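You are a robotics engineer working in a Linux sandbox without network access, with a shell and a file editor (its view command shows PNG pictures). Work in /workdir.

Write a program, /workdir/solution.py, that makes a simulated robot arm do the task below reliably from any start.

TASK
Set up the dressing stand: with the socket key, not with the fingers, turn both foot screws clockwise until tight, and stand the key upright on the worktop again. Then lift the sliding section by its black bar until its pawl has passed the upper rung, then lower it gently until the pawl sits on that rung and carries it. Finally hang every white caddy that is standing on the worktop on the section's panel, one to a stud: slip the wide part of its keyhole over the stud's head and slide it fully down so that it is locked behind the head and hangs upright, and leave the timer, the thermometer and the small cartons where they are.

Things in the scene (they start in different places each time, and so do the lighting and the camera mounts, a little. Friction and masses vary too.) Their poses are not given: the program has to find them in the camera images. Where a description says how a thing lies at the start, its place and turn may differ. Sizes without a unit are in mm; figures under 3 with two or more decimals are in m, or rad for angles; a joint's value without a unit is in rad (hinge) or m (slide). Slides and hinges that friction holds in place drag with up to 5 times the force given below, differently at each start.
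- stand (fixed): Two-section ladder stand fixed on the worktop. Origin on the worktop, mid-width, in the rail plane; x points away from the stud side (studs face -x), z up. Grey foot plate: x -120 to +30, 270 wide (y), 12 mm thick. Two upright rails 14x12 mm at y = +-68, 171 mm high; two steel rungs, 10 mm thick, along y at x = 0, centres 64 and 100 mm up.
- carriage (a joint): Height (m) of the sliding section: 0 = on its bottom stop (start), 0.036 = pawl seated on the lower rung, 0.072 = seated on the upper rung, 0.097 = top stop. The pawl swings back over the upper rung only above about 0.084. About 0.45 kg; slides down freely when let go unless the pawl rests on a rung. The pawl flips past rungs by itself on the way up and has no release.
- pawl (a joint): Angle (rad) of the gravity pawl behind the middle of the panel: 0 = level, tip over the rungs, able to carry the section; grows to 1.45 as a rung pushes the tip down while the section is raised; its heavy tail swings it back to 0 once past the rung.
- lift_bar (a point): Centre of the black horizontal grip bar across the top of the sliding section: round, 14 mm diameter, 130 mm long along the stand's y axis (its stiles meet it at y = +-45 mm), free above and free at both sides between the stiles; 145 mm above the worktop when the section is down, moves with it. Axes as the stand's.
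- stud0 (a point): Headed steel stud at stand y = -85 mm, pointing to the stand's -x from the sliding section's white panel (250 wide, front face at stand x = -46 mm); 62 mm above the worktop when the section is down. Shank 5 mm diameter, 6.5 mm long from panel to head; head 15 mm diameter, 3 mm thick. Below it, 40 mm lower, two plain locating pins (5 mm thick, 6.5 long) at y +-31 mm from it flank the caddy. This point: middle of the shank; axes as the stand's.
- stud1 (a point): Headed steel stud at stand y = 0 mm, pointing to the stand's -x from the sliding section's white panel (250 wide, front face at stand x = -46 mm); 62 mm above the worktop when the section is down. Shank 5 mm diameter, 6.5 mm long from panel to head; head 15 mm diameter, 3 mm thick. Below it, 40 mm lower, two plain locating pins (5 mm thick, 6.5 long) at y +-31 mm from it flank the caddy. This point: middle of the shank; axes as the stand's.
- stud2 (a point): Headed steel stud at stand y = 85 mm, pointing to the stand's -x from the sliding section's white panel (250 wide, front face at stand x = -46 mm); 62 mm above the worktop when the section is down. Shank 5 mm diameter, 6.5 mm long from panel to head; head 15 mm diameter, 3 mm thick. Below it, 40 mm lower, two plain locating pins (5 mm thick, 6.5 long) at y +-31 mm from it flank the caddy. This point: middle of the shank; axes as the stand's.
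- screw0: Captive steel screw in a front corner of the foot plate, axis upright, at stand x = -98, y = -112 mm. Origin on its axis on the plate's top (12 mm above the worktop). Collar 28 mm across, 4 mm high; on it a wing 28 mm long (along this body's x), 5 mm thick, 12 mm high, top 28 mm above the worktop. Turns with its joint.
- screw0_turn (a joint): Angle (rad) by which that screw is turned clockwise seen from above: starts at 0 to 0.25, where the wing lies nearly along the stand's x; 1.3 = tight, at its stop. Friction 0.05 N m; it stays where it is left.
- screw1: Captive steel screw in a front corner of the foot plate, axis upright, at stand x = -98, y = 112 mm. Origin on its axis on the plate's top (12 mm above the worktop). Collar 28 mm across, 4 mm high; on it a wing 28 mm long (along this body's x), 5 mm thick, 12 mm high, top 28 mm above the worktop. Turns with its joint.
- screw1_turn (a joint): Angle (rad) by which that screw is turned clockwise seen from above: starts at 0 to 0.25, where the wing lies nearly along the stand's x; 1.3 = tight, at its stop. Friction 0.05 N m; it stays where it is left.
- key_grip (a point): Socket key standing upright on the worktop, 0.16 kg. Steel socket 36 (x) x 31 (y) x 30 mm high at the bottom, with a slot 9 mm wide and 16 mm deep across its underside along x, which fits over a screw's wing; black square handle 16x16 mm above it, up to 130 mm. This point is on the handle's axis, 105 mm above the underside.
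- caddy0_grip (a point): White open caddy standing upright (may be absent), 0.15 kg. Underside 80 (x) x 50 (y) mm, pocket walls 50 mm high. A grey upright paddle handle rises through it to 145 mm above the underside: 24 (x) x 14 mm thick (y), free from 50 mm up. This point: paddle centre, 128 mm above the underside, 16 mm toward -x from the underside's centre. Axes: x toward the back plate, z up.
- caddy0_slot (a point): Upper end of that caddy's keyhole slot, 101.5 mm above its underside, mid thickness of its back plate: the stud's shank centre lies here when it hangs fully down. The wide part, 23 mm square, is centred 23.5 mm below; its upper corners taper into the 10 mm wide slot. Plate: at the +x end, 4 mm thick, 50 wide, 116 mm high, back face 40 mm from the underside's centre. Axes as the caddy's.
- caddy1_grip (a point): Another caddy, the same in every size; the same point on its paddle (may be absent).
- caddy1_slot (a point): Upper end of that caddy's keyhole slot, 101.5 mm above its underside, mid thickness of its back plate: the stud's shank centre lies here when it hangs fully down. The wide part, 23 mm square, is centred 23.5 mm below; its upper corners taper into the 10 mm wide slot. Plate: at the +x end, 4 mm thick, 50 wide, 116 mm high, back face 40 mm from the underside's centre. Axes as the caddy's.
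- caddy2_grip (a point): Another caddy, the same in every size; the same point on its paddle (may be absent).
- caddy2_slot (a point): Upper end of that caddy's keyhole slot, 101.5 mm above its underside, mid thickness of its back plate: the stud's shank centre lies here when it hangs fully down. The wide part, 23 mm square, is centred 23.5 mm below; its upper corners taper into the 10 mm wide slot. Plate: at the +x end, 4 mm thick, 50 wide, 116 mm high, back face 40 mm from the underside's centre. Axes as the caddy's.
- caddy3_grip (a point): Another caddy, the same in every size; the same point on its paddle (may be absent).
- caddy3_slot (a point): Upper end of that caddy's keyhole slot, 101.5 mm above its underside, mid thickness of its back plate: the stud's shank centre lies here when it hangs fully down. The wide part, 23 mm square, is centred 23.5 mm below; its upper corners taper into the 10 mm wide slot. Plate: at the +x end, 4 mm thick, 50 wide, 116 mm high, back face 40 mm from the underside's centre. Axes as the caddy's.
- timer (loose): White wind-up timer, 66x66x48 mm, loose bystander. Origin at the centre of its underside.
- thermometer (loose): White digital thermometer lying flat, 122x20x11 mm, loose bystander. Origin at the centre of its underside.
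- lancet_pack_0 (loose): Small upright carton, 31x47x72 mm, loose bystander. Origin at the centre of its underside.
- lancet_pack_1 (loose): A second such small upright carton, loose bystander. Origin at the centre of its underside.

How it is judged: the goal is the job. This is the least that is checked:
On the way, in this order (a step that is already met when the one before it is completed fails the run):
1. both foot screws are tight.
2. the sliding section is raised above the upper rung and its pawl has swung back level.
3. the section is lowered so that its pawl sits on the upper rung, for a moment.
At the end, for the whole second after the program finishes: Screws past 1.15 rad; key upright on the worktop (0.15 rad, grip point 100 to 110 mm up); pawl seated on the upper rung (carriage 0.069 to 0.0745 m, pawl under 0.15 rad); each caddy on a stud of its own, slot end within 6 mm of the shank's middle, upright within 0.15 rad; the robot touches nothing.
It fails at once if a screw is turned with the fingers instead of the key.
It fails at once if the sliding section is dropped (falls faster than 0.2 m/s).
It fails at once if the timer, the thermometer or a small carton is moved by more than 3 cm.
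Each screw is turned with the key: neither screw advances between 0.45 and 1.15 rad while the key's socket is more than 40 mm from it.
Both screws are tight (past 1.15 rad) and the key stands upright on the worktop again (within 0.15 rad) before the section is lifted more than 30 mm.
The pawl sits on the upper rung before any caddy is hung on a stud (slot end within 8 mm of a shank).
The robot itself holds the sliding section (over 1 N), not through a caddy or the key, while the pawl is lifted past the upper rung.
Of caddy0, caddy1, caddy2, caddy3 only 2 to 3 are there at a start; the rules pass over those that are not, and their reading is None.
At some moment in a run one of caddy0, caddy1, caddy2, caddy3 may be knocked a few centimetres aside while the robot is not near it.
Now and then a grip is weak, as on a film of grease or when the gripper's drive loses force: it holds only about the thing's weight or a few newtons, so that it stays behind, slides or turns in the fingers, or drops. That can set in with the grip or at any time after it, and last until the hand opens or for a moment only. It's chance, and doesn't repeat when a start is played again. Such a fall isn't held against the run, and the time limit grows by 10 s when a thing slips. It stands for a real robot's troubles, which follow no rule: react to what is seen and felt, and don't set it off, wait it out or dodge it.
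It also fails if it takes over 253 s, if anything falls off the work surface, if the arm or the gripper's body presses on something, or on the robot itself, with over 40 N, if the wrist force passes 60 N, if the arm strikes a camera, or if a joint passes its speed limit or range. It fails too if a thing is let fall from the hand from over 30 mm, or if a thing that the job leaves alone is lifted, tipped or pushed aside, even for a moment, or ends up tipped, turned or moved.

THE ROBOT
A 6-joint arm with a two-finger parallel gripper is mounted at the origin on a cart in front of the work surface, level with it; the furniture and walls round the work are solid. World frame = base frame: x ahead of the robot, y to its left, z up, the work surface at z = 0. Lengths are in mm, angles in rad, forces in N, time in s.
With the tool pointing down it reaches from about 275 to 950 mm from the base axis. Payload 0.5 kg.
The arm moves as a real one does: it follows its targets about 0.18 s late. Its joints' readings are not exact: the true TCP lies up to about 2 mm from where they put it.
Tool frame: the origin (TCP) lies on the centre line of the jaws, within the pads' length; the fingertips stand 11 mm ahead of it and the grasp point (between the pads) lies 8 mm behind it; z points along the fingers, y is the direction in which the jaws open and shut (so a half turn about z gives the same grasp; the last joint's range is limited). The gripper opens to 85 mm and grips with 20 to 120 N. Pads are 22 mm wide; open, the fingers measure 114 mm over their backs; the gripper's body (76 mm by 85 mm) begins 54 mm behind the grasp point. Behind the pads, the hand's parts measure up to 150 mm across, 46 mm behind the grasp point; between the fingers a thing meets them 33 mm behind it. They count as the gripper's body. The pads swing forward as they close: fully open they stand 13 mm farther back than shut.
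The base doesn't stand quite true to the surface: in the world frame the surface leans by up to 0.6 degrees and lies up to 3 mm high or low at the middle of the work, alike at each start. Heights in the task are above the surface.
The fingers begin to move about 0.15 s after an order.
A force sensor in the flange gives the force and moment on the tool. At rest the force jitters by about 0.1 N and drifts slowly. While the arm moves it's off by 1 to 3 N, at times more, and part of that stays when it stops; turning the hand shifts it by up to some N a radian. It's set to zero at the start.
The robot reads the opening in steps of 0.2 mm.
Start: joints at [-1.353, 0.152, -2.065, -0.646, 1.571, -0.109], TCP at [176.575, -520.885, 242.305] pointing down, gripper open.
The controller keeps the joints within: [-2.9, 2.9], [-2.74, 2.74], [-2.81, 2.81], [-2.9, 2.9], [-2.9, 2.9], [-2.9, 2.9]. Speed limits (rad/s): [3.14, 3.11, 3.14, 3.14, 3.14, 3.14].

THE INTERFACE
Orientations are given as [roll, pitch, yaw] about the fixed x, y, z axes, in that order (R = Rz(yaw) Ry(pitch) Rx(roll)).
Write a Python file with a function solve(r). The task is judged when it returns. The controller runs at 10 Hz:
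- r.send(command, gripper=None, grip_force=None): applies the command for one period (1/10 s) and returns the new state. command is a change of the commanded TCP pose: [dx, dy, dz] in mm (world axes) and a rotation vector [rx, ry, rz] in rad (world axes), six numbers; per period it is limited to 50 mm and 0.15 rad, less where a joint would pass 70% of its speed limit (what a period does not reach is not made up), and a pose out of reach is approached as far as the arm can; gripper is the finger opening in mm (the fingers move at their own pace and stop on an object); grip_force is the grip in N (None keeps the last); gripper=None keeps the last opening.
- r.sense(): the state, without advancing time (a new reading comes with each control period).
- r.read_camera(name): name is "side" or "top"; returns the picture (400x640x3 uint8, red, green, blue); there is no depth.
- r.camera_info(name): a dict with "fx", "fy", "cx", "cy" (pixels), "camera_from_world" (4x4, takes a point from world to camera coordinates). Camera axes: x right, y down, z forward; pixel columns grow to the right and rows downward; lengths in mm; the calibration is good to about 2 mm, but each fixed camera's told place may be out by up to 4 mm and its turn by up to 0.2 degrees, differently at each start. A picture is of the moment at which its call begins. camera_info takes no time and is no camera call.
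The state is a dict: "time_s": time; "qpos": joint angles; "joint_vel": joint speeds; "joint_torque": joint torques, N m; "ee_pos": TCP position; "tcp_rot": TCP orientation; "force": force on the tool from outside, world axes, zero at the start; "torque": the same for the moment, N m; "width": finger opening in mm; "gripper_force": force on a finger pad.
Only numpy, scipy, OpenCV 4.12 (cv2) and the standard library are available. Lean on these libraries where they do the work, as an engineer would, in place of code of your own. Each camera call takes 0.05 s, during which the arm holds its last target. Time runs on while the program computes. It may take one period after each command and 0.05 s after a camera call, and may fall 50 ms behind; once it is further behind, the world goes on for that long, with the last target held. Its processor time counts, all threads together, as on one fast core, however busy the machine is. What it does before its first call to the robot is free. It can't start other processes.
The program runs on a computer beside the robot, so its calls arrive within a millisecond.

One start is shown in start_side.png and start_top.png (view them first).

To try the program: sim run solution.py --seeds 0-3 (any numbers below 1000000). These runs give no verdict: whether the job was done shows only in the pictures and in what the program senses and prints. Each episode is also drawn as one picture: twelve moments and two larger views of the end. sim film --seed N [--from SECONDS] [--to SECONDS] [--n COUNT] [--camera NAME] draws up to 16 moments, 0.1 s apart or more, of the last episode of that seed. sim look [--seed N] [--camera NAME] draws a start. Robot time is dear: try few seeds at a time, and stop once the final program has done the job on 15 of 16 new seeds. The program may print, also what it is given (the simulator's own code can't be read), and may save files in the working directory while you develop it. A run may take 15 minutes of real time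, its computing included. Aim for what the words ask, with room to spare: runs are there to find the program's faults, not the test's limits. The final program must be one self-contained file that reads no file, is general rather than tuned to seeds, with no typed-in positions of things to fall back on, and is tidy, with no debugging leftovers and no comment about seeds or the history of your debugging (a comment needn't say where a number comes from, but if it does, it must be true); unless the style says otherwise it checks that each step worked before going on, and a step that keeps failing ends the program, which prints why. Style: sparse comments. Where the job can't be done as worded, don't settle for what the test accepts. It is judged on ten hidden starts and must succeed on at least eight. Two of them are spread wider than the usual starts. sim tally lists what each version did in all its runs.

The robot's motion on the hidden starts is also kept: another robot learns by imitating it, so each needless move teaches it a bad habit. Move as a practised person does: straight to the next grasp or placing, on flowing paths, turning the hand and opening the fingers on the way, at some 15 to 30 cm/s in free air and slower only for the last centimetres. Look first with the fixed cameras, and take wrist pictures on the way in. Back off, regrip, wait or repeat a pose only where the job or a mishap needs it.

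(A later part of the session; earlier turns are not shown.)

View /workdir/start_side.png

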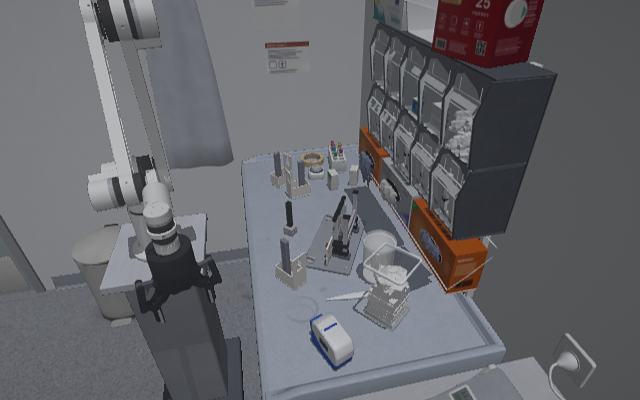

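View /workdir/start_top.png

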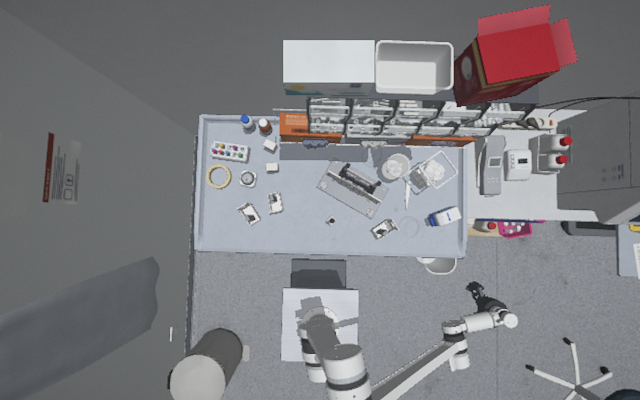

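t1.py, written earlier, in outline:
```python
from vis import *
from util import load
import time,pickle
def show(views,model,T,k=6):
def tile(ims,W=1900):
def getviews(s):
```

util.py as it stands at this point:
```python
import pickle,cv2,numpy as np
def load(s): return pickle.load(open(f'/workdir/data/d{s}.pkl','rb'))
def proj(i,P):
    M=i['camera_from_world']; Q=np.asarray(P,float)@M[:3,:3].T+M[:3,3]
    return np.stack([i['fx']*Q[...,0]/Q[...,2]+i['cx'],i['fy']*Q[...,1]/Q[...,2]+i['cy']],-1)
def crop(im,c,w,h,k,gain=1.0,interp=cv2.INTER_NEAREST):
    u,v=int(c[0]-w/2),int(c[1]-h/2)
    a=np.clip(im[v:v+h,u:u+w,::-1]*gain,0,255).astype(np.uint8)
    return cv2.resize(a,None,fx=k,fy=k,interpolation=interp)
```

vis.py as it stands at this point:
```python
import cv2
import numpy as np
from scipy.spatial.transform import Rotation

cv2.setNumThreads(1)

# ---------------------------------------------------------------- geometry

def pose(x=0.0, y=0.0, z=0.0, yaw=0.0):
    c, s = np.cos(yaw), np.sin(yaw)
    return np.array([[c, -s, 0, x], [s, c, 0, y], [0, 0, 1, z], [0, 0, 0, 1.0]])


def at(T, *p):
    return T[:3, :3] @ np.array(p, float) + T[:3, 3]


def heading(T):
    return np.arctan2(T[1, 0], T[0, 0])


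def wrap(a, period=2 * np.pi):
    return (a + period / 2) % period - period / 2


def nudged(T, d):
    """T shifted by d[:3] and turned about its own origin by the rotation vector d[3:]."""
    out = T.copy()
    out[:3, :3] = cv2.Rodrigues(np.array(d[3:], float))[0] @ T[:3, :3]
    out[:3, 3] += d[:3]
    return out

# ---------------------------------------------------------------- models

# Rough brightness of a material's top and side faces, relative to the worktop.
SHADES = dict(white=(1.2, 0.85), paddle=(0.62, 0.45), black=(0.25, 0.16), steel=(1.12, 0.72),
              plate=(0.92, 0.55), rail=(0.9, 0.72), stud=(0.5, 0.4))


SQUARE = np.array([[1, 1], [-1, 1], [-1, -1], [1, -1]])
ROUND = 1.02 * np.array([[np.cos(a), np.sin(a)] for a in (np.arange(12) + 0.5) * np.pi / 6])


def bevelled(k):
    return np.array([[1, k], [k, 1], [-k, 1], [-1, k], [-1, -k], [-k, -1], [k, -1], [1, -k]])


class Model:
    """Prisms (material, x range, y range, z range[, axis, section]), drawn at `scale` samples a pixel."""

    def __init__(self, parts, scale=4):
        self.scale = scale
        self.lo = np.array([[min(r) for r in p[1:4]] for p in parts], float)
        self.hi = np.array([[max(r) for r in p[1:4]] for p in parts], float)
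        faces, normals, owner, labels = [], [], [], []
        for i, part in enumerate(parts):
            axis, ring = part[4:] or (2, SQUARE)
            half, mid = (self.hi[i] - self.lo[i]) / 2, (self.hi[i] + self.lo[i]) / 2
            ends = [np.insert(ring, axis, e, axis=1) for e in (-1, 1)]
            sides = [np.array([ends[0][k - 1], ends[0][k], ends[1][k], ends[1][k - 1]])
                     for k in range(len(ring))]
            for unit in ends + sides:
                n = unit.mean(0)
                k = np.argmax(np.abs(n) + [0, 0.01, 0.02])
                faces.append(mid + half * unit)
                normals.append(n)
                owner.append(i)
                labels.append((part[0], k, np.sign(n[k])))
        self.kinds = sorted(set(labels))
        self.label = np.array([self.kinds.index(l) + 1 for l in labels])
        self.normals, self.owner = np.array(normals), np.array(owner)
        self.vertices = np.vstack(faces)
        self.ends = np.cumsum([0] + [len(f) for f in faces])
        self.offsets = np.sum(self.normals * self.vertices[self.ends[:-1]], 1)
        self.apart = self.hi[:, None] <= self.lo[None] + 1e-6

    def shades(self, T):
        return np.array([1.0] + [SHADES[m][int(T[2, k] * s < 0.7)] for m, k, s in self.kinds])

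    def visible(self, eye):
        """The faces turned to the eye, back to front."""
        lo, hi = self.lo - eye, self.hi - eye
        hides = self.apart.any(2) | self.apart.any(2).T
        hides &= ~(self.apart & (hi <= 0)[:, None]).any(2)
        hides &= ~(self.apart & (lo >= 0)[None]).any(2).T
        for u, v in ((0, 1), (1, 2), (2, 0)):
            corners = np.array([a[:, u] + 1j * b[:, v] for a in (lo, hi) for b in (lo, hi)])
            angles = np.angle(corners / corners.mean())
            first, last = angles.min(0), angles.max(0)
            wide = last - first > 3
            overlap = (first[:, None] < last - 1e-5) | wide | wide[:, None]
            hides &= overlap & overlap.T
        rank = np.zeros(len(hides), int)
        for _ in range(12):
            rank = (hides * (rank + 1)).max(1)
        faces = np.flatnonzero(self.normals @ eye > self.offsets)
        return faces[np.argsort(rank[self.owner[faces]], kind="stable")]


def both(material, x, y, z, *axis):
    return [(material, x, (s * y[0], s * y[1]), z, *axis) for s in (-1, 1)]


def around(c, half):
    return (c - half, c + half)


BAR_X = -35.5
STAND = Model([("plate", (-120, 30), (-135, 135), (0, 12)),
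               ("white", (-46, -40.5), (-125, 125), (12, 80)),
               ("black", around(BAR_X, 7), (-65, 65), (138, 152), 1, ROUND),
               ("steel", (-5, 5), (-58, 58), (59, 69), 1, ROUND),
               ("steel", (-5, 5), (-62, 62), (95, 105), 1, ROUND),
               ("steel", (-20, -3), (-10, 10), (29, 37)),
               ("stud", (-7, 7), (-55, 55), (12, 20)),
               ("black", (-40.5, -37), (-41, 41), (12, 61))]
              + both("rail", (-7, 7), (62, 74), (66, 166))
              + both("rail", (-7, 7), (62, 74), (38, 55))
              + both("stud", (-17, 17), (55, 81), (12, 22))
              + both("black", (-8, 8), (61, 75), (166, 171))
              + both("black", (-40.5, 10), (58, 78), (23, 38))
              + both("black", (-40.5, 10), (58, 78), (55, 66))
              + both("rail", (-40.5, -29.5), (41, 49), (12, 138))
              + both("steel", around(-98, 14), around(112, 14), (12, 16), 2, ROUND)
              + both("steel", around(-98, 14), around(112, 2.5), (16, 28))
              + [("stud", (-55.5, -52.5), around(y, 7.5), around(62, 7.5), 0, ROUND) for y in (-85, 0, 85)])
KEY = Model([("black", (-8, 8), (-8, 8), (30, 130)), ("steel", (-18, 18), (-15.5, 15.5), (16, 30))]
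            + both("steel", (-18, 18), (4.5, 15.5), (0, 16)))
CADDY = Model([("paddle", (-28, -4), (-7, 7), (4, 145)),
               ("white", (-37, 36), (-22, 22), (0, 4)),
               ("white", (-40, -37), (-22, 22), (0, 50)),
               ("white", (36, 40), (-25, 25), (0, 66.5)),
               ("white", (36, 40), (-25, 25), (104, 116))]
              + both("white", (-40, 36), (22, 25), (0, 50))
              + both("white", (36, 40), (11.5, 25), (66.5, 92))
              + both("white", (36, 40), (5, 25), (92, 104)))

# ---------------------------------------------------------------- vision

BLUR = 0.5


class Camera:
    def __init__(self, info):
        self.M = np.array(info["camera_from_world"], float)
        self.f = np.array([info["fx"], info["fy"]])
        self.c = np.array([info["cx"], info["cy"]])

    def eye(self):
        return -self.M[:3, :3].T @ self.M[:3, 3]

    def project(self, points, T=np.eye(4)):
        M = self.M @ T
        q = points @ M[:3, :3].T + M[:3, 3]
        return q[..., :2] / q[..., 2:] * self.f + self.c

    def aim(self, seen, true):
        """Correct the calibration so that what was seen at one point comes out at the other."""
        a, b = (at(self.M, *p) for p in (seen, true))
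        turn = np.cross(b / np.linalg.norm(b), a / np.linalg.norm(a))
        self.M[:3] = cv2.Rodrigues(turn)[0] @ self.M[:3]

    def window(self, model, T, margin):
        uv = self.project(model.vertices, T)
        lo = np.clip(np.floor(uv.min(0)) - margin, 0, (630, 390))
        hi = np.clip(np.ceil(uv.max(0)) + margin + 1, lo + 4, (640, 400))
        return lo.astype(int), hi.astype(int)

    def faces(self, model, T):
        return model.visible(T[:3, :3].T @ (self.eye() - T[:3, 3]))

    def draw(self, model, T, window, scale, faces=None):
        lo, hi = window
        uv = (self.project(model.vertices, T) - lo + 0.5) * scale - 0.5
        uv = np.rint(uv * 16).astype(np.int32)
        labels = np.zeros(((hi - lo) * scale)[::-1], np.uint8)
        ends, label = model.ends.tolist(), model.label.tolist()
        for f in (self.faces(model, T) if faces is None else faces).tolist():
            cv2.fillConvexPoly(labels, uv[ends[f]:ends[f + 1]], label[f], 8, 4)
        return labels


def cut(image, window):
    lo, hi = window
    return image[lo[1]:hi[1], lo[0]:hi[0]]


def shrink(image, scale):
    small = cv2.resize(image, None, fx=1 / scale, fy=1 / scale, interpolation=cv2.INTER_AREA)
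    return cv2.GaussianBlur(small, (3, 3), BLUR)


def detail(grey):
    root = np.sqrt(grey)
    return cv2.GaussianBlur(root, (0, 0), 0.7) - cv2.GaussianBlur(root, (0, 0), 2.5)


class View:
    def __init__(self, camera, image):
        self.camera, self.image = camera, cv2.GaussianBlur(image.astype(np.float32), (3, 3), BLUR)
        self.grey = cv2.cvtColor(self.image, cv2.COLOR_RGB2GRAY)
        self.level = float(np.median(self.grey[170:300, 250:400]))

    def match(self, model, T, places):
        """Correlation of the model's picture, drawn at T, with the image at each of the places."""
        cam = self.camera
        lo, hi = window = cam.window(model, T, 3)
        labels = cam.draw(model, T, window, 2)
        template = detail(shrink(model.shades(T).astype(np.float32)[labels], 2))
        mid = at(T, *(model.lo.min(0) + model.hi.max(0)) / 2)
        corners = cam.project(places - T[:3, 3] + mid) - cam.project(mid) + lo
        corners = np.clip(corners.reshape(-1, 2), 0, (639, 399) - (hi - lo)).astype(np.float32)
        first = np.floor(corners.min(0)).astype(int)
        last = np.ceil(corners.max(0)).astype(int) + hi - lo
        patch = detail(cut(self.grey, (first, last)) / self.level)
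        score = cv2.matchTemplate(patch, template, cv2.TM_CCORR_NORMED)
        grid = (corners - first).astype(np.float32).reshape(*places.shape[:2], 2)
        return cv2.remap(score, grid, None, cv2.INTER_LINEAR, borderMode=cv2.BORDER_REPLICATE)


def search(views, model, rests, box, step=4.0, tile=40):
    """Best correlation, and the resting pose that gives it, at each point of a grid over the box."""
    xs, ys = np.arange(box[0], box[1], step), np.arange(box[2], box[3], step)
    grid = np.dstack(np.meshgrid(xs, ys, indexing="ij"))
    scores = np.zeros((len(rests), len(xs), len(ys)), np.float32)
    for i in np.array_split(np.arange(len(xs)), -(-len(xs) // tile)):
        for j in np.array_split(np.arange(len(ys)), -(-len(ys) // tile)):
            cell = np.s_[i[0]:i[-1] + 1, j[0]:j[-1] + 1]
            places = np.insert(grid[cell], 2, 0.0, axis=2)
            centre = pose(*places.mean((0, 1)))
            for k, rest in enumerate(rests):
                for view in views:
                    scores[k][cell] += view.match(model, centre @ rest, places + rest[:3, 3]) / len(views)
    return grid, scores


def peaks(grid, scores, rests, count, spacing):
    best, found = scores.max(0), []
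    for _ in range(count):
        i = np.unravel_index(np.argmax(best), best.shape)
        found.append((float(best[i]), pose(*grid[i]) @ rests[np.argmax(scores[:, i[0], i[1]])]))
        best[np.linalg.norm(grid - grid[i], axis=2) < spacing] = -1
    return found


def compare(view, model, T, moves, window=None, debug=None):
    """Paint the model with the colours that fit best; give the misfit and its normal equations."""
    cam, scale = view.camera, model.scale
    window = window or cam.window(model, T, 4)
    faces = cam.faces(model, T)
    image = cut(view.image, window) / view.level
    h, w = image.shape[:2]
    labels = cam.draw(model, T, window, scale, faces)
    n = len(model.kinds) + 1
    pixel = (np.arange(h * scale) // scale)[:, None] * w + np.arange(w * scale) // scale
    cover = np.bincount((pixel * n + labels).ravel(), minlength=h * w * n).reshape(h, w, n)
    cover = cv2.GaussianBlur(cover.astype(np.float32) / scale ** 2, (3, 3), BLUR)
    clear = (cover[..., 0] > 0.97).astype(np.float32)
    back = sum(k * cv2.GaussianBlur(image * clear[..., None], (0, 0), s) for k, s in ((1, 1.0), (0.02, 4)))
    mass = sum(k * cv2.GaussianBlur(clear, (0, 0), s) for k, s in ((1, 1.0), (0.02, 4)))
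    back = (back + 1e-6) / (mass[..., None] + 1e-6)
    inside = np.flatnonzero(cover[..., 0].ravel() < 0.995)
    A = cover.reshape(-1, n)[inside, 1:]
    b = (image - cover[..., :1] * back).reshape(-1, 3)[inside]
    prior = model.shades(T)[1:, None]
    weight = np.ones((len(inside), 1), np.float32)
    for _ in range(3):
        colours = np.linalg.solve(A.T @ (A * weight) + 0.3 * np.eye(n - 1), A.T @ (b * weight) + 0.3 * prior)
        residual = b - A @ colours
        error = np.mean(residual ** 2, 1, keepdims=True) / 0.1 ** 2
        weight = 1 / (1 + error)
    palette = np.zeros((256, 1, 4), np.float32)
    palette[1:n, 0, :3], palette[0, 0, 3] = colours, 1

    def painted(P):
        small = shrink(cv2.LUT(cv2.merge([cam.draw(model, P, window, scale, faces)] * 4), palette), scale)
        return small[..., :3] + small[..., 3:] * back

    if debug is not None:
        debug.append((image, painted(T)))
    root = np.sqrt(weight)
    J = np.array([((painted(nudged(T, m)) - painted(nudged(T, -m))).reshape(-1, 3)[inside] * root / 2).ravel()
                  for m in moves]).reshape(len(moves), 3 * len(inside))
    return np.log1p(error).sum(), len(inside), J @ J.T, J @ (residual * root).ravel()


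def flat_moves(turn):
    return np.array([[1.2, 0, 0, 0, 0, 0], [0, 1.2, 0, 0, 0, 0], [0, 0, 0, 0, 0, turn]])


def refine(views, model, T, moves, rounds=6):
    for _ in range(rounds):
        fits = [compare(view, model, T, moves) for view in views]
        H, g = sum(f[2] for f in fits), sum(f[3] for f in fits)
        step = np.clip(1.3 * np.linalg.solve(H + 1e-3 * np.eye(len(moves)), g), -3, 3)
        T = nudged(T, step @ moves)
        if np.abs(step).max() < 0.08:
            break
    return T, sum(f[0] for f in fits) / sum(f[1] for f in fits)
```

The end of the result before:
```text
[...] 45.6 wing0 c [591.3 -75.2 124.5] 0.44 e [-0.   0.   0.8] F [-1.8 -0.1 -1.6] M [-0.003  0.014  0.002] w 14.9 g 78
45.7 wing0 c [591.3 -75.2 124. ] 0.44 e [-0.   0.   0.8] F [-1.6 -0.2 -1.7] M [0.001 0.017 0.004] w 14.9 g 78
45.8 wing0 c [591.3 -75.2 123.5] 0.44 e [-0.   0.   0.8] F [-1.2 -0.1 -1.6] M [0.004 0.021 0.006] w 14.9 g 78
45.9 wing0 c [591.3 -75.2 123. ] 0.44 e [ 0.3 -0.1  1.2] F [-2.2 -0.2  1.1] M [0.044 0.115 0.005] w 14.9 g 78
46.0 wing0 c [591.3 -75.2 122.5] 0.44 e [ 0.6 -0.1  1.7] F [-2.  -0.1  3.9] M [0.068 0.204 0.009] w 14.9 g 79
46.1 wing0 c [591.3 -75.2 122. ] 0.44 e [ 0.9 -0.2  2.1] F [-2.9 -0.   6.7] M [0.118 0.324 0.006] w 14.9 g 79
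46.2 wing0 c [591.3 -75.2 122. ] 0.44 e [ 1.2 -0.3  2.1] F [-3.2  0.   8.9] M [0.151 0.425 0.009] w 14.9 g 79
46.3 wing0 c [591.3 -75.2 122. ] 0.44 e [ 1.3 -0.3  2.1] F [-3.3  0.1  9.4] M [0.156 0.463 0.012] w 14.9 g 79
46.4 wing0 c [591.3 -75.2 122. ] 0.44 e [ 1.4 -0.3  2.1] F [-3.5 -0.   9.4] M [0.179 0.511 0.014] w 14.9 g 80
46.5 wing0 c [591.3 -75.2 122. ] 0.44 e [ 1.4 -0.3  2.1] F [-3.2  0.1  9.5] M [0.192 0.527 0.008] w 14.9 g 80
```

```bash
cd /workdir; python3 - <<'E'
from t1 import *
from util import *
d=load(3);L,P=pickle.load(open('data/e1.pkl','rb'));ims=[]
for t,s,side,top in P:
    if t in('above','open','closed','y0.0','y0.8','y1.6','screw5','on5'):
        p=s['ee_pos']
        ims.append(crop(side,proj(d['side_i'],p+[0,0,20]),64,110,7,1.5))
for t,s,side,top in P:
    if t in('open','y0.0','screw5'):ims.append(crop(top,proj(d['top_i'],s['ee_pos']+[-50,0,0]),90,100,6,1.1))
cv2.imwrite('z1.png',tile(ims))
print([ (round(x['c'][3],2),x['qpos'].round(2),x['tcp_rot'].round(3)) for x in L[50::80]])
E
```

View /workdir/z1.png

```text
[(np.float64(-0.63), array([-0.21,  0.31, -2.35, -1.09,  1.57,  0.42]), array([ 3.141e+00,  1.000e-03, -6.300e-01])), (np.float64(0.44), array([-0.21,  0.26, -2.34, -1.04,  1.57, -0.85]), array([ 3.133, -0.007,  0.634])), (np.float64(0.0), array([-0.56,  0.13, -2.6 , -1.15,  1.57, -0.56]), array([-3.137,  0.007,  0.   ])), (np.float64(0.0), array([ 0.5 ,  0.49, -2.08, -1.  ,  1.57,  0.5 ]), array([-3.139, -0.004, -0.   ])), (np.float64(0.44), array([-0.22,  0.46, -2.05, -0.94,  1.57, -0.66]), array([-3.142, -0.   ,  0.437])), (np.float64(0.44), array([-0.23,  0.46, -2.04, -0.93,  1.57, -0.66]), array([ 3.138, -0.004,  0.437]))]
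```

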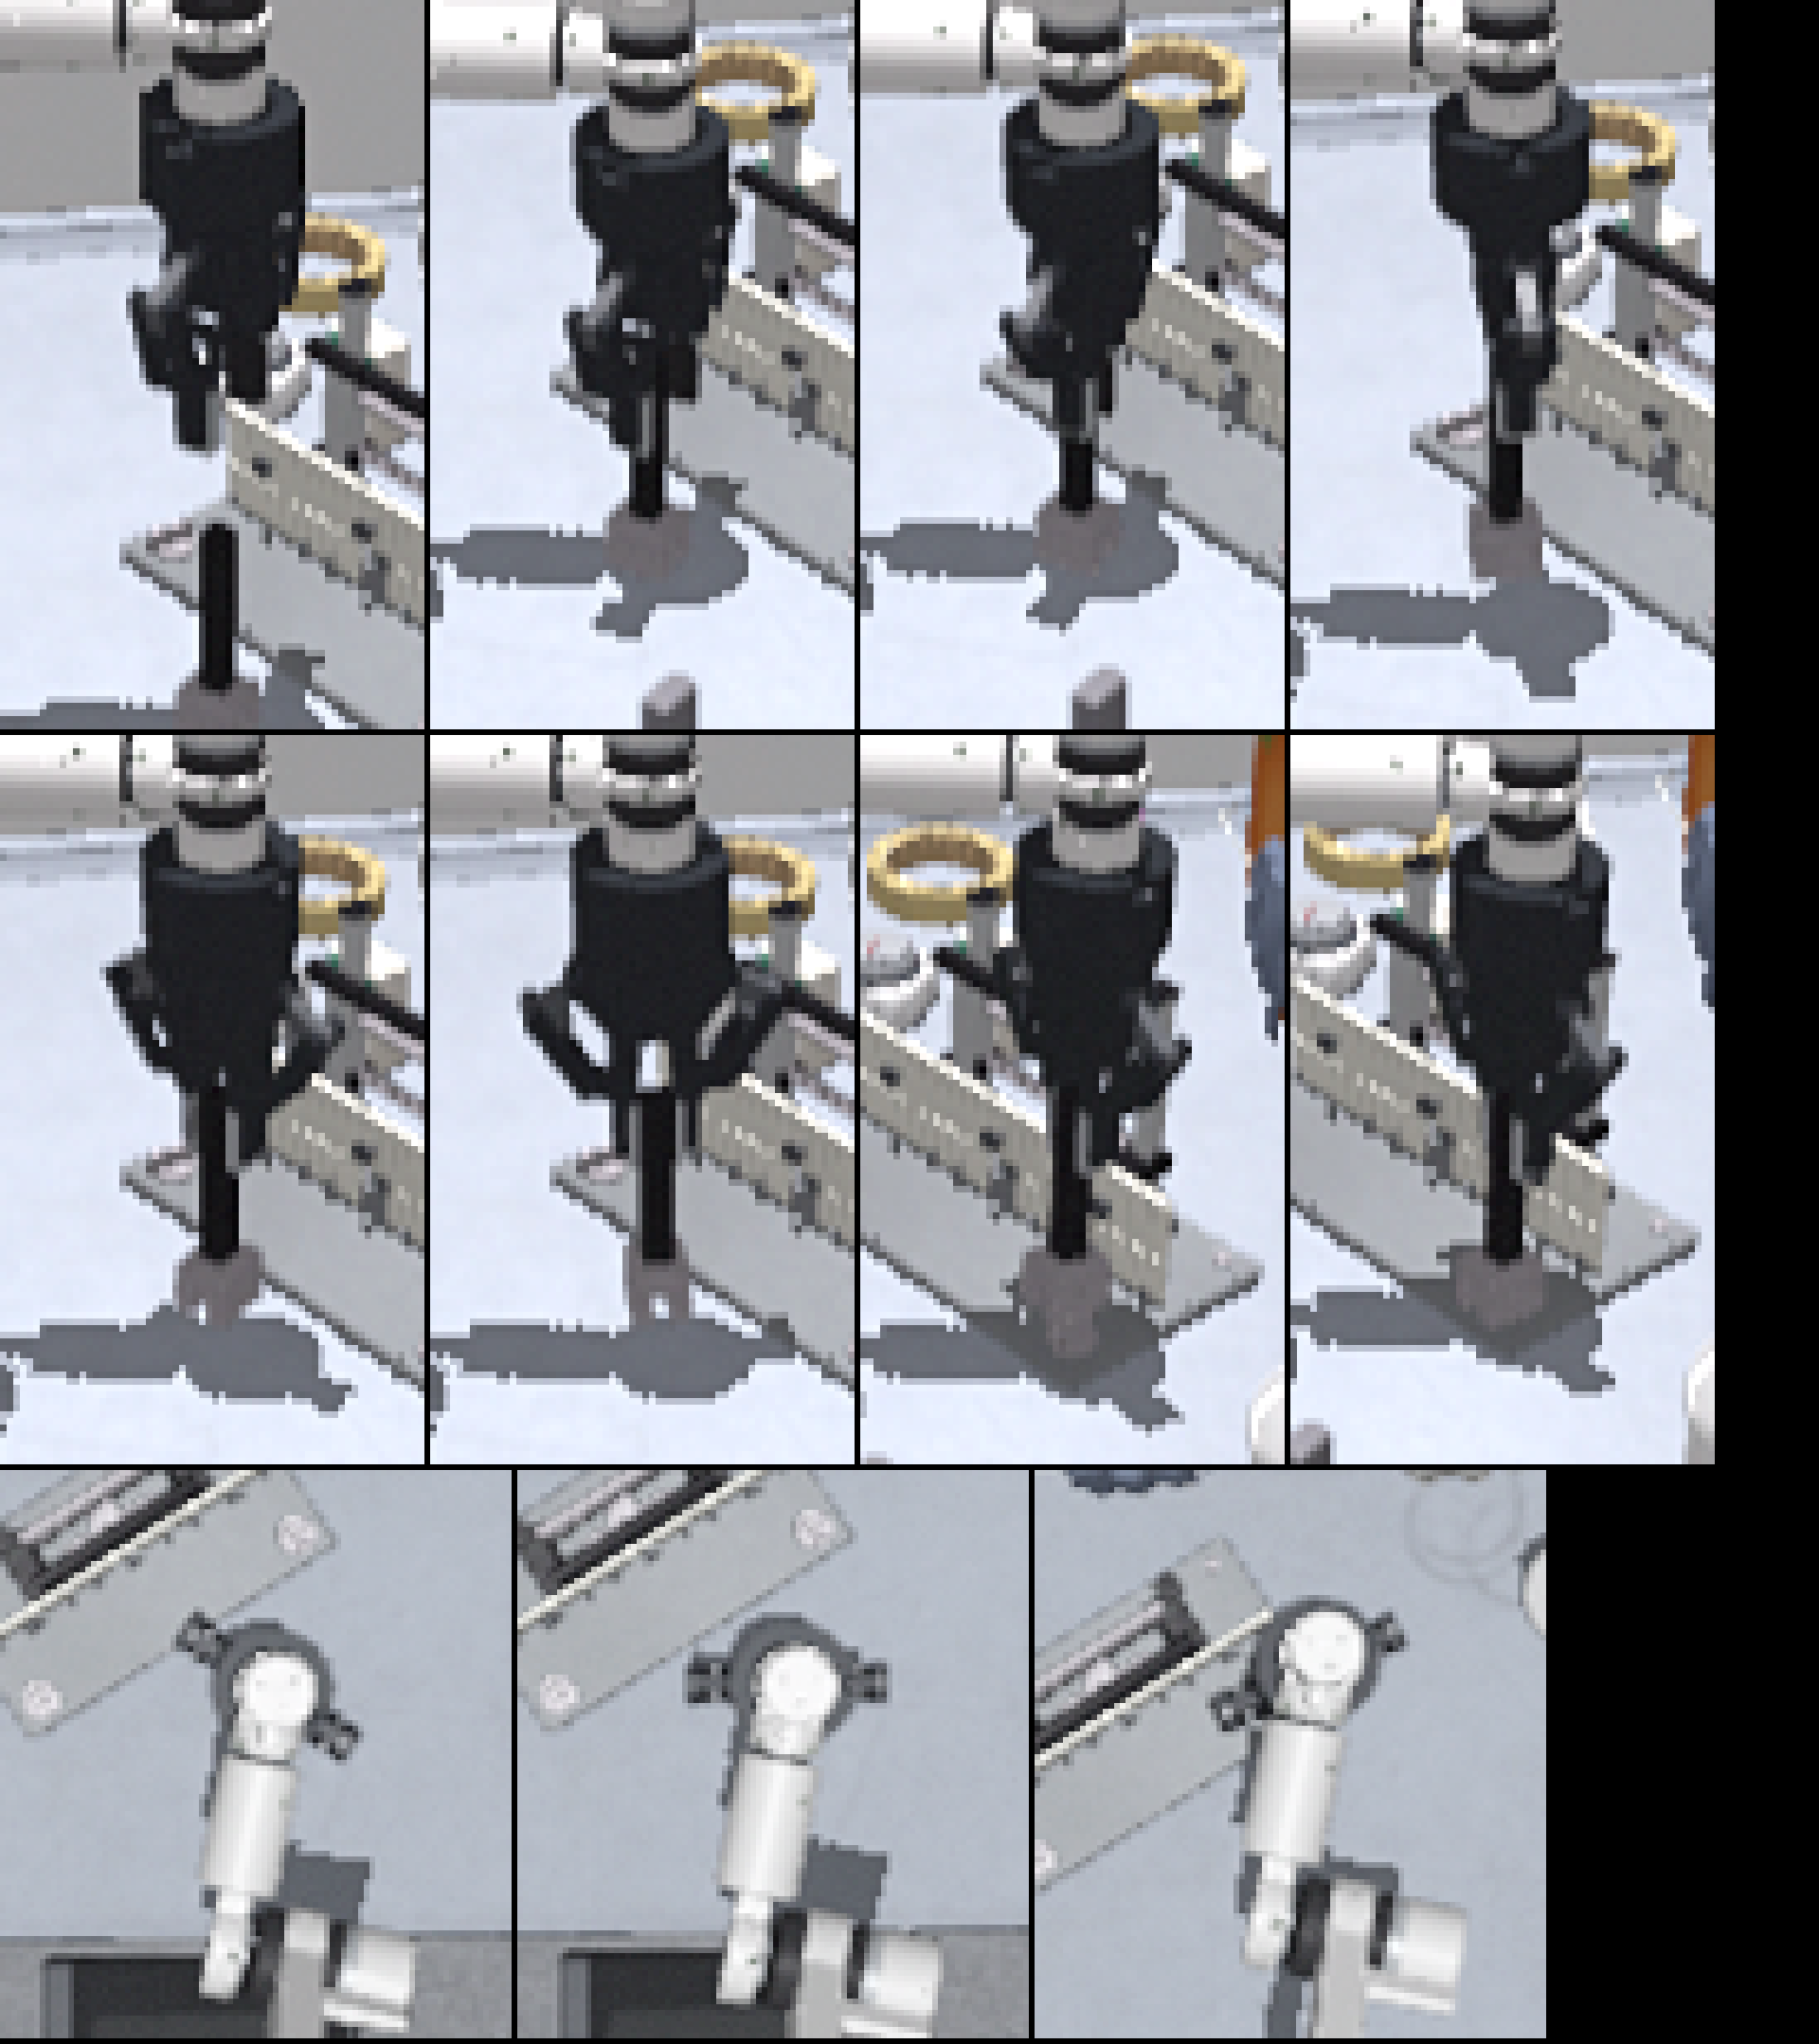

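```bash
cd /workdir; python3 - <<'E'
s=open('vis.py').read()
a=s.index('KEY = Model');b=s.index('CADDY = Model')
s=s[:a]+'''KEY = Model([("black", (-7.8, 7.8), (-7.8, 7.8), (30, 129), 2, bevelled(0.7)),
             ("steel", (-17.5, 17.5), (-15, 15), (16, 30)),
             ("stud", (-16, 16), (-4.5, 4.5), (0, 16))]
            + both("steel", (-17.5, 17.5), (4.5, 15), (0, 16)), scale=8)
'''+s[b:]
s=s.replace('''        self.level = float(''','''        self.usable = np.ones(image.shape[:2], np.float32)
        self.level = float(''')
s=s.replace('''    def match(self''','''    def ignore(self, points, T):
        outline = cv2.convexHull(np.rint(self.camera.project(points, T)).astype(np.int32))
        cv2.fillConvexPoly(self.usable, outline, 0)

    def match(self''')
s=s.replace("clear = (cover[..., 0] > 0.97).astype(np.float32)","usable = cut(view.usable, window)\n    clear = (cover[..., 0] > 0.97) * usable")
s=s.replace("inside = np.flatnonzero(cover[..., 0].ravel() < 0.995)","inside = np.flatnonzero((cover[..., 0] < 0.995) * usable)")
open('vis.py','w').write(s)
E
cat > fith.py <<'E'
from t1 import *
from util import load
import itertools
def disc(m,r,z): return (m,(-r,r),(-r,r),z,2,ROUND)
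def hm(g):
    return Model([disc('black',g['r'],(g['z0'],g['z1'])),disc('white',g['wr'],(g['z1'],g['wz']))]
      +both('stud',around(0,g['kx']),(g['ky0'],g['ky1']),(g['kz0'],g['kz1'])))
LINK=np.array(list(itertools.product((-400,-12),(-30,30),(235,300))),float)
def hp(s):
    T=np.eye(4);T[:3,:3]=Rotation.from_euler('xyz',s['tcp_rot']).as_matrix()@np.diag([1,-1,-1]);T[:3,3]=s['ee_pos'];return T
if __name__=='__main__':
  d=load(3);L,P=pickle.load(open('data/e1.pkl','rb'));D=[]
  for t,s,side,top in P[:7]:
    v=View(Camera(d['top_i']),top);T=hp(s);v.ignore(LINK,pose(*T[:3,3],s['qpos'][0]));D.append((t,v,T))
    if t=='y0.0':
        from util import crop
        c=Camera(d['side_i']);o=c.project(T[:3,3])-[0,45];im=crop(side,o,100,140,8,1.5);o=np.array([int(o[0]-50),int(o[1]-70)])
        for z in range(0,320,20):
            u=((c.project(at(T,0,0,z))-o+0.5)*8).astype(int);cv2.circle(im,tuple(u),3,(0,0,255),-1);cv2.putText(im,str(z),tuple(u+5),0,0.5,(0,255,0),1)
  g=dict(r=38,z0=110,z1=155,wr=22,wz=270,kx=13,ky0=30,ky1=68,kz0=55,kz1=75)
  mv=flat_moves(0)[:2];Q=[T for _,_,T in D]
  for it in range(5):
    Q=[refine([v],hm(g),T,mv)[0] for (_,v,_),T in zip(D,Q)]
    def cost(g):
        m=hm(g);return sum(e-0.5*n for e,n,_,_ in [compare(v,m,T,[]) for (_,v,_),T in zip(D[2:],Q[2:])])
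    for k in ['r','wr','kx','ky1']:
        g=min([dict(g,**{k:g[k]+d*0.5}) for d in (0,-1,1,-2,2)],key=cost)
  print(g);ims=[im]
  for (t,v,T),q in zip(D,Q): print(t,(q-T)[:3,3].round(1)); ims+=show([v],hm(g),q,5)
  R=pickle.load(open('all.pkl','rb'));print(R[3][0][0].camera.project(np.array([615.,72,0]))-D[0][1].camera.project(np.array([615.,72,0])))
  cv2.imwrite('z1.png',tile(ims))
E
export OPENBLAS_NUM_THREADS=1; python3 fith.py
```

View /workdir/z1.png

```text
{'r': 37.0, 'z0': 110, 'z1': 155, 'wr': 20.0, 'wz': 270, 'kx': 12.5, 'ky0': 30, 'ky1': 64.5, 'kz0': 55, 'kz1': 75}
above [ 2.4 -1.8  0. ]
open [ 1.8 -2.6  0. ]
closed [ 1.4 -2.6  0. ]
lift [ 1.6 -2.7  0. ]
y0.0 [ 1.4 -2.3  0. ]
y0.8 [ 1.  -2.5  0. ]
y1.6 [ 1.1 -2.7  0. ]
[-0.17681343  0.18284391]
```

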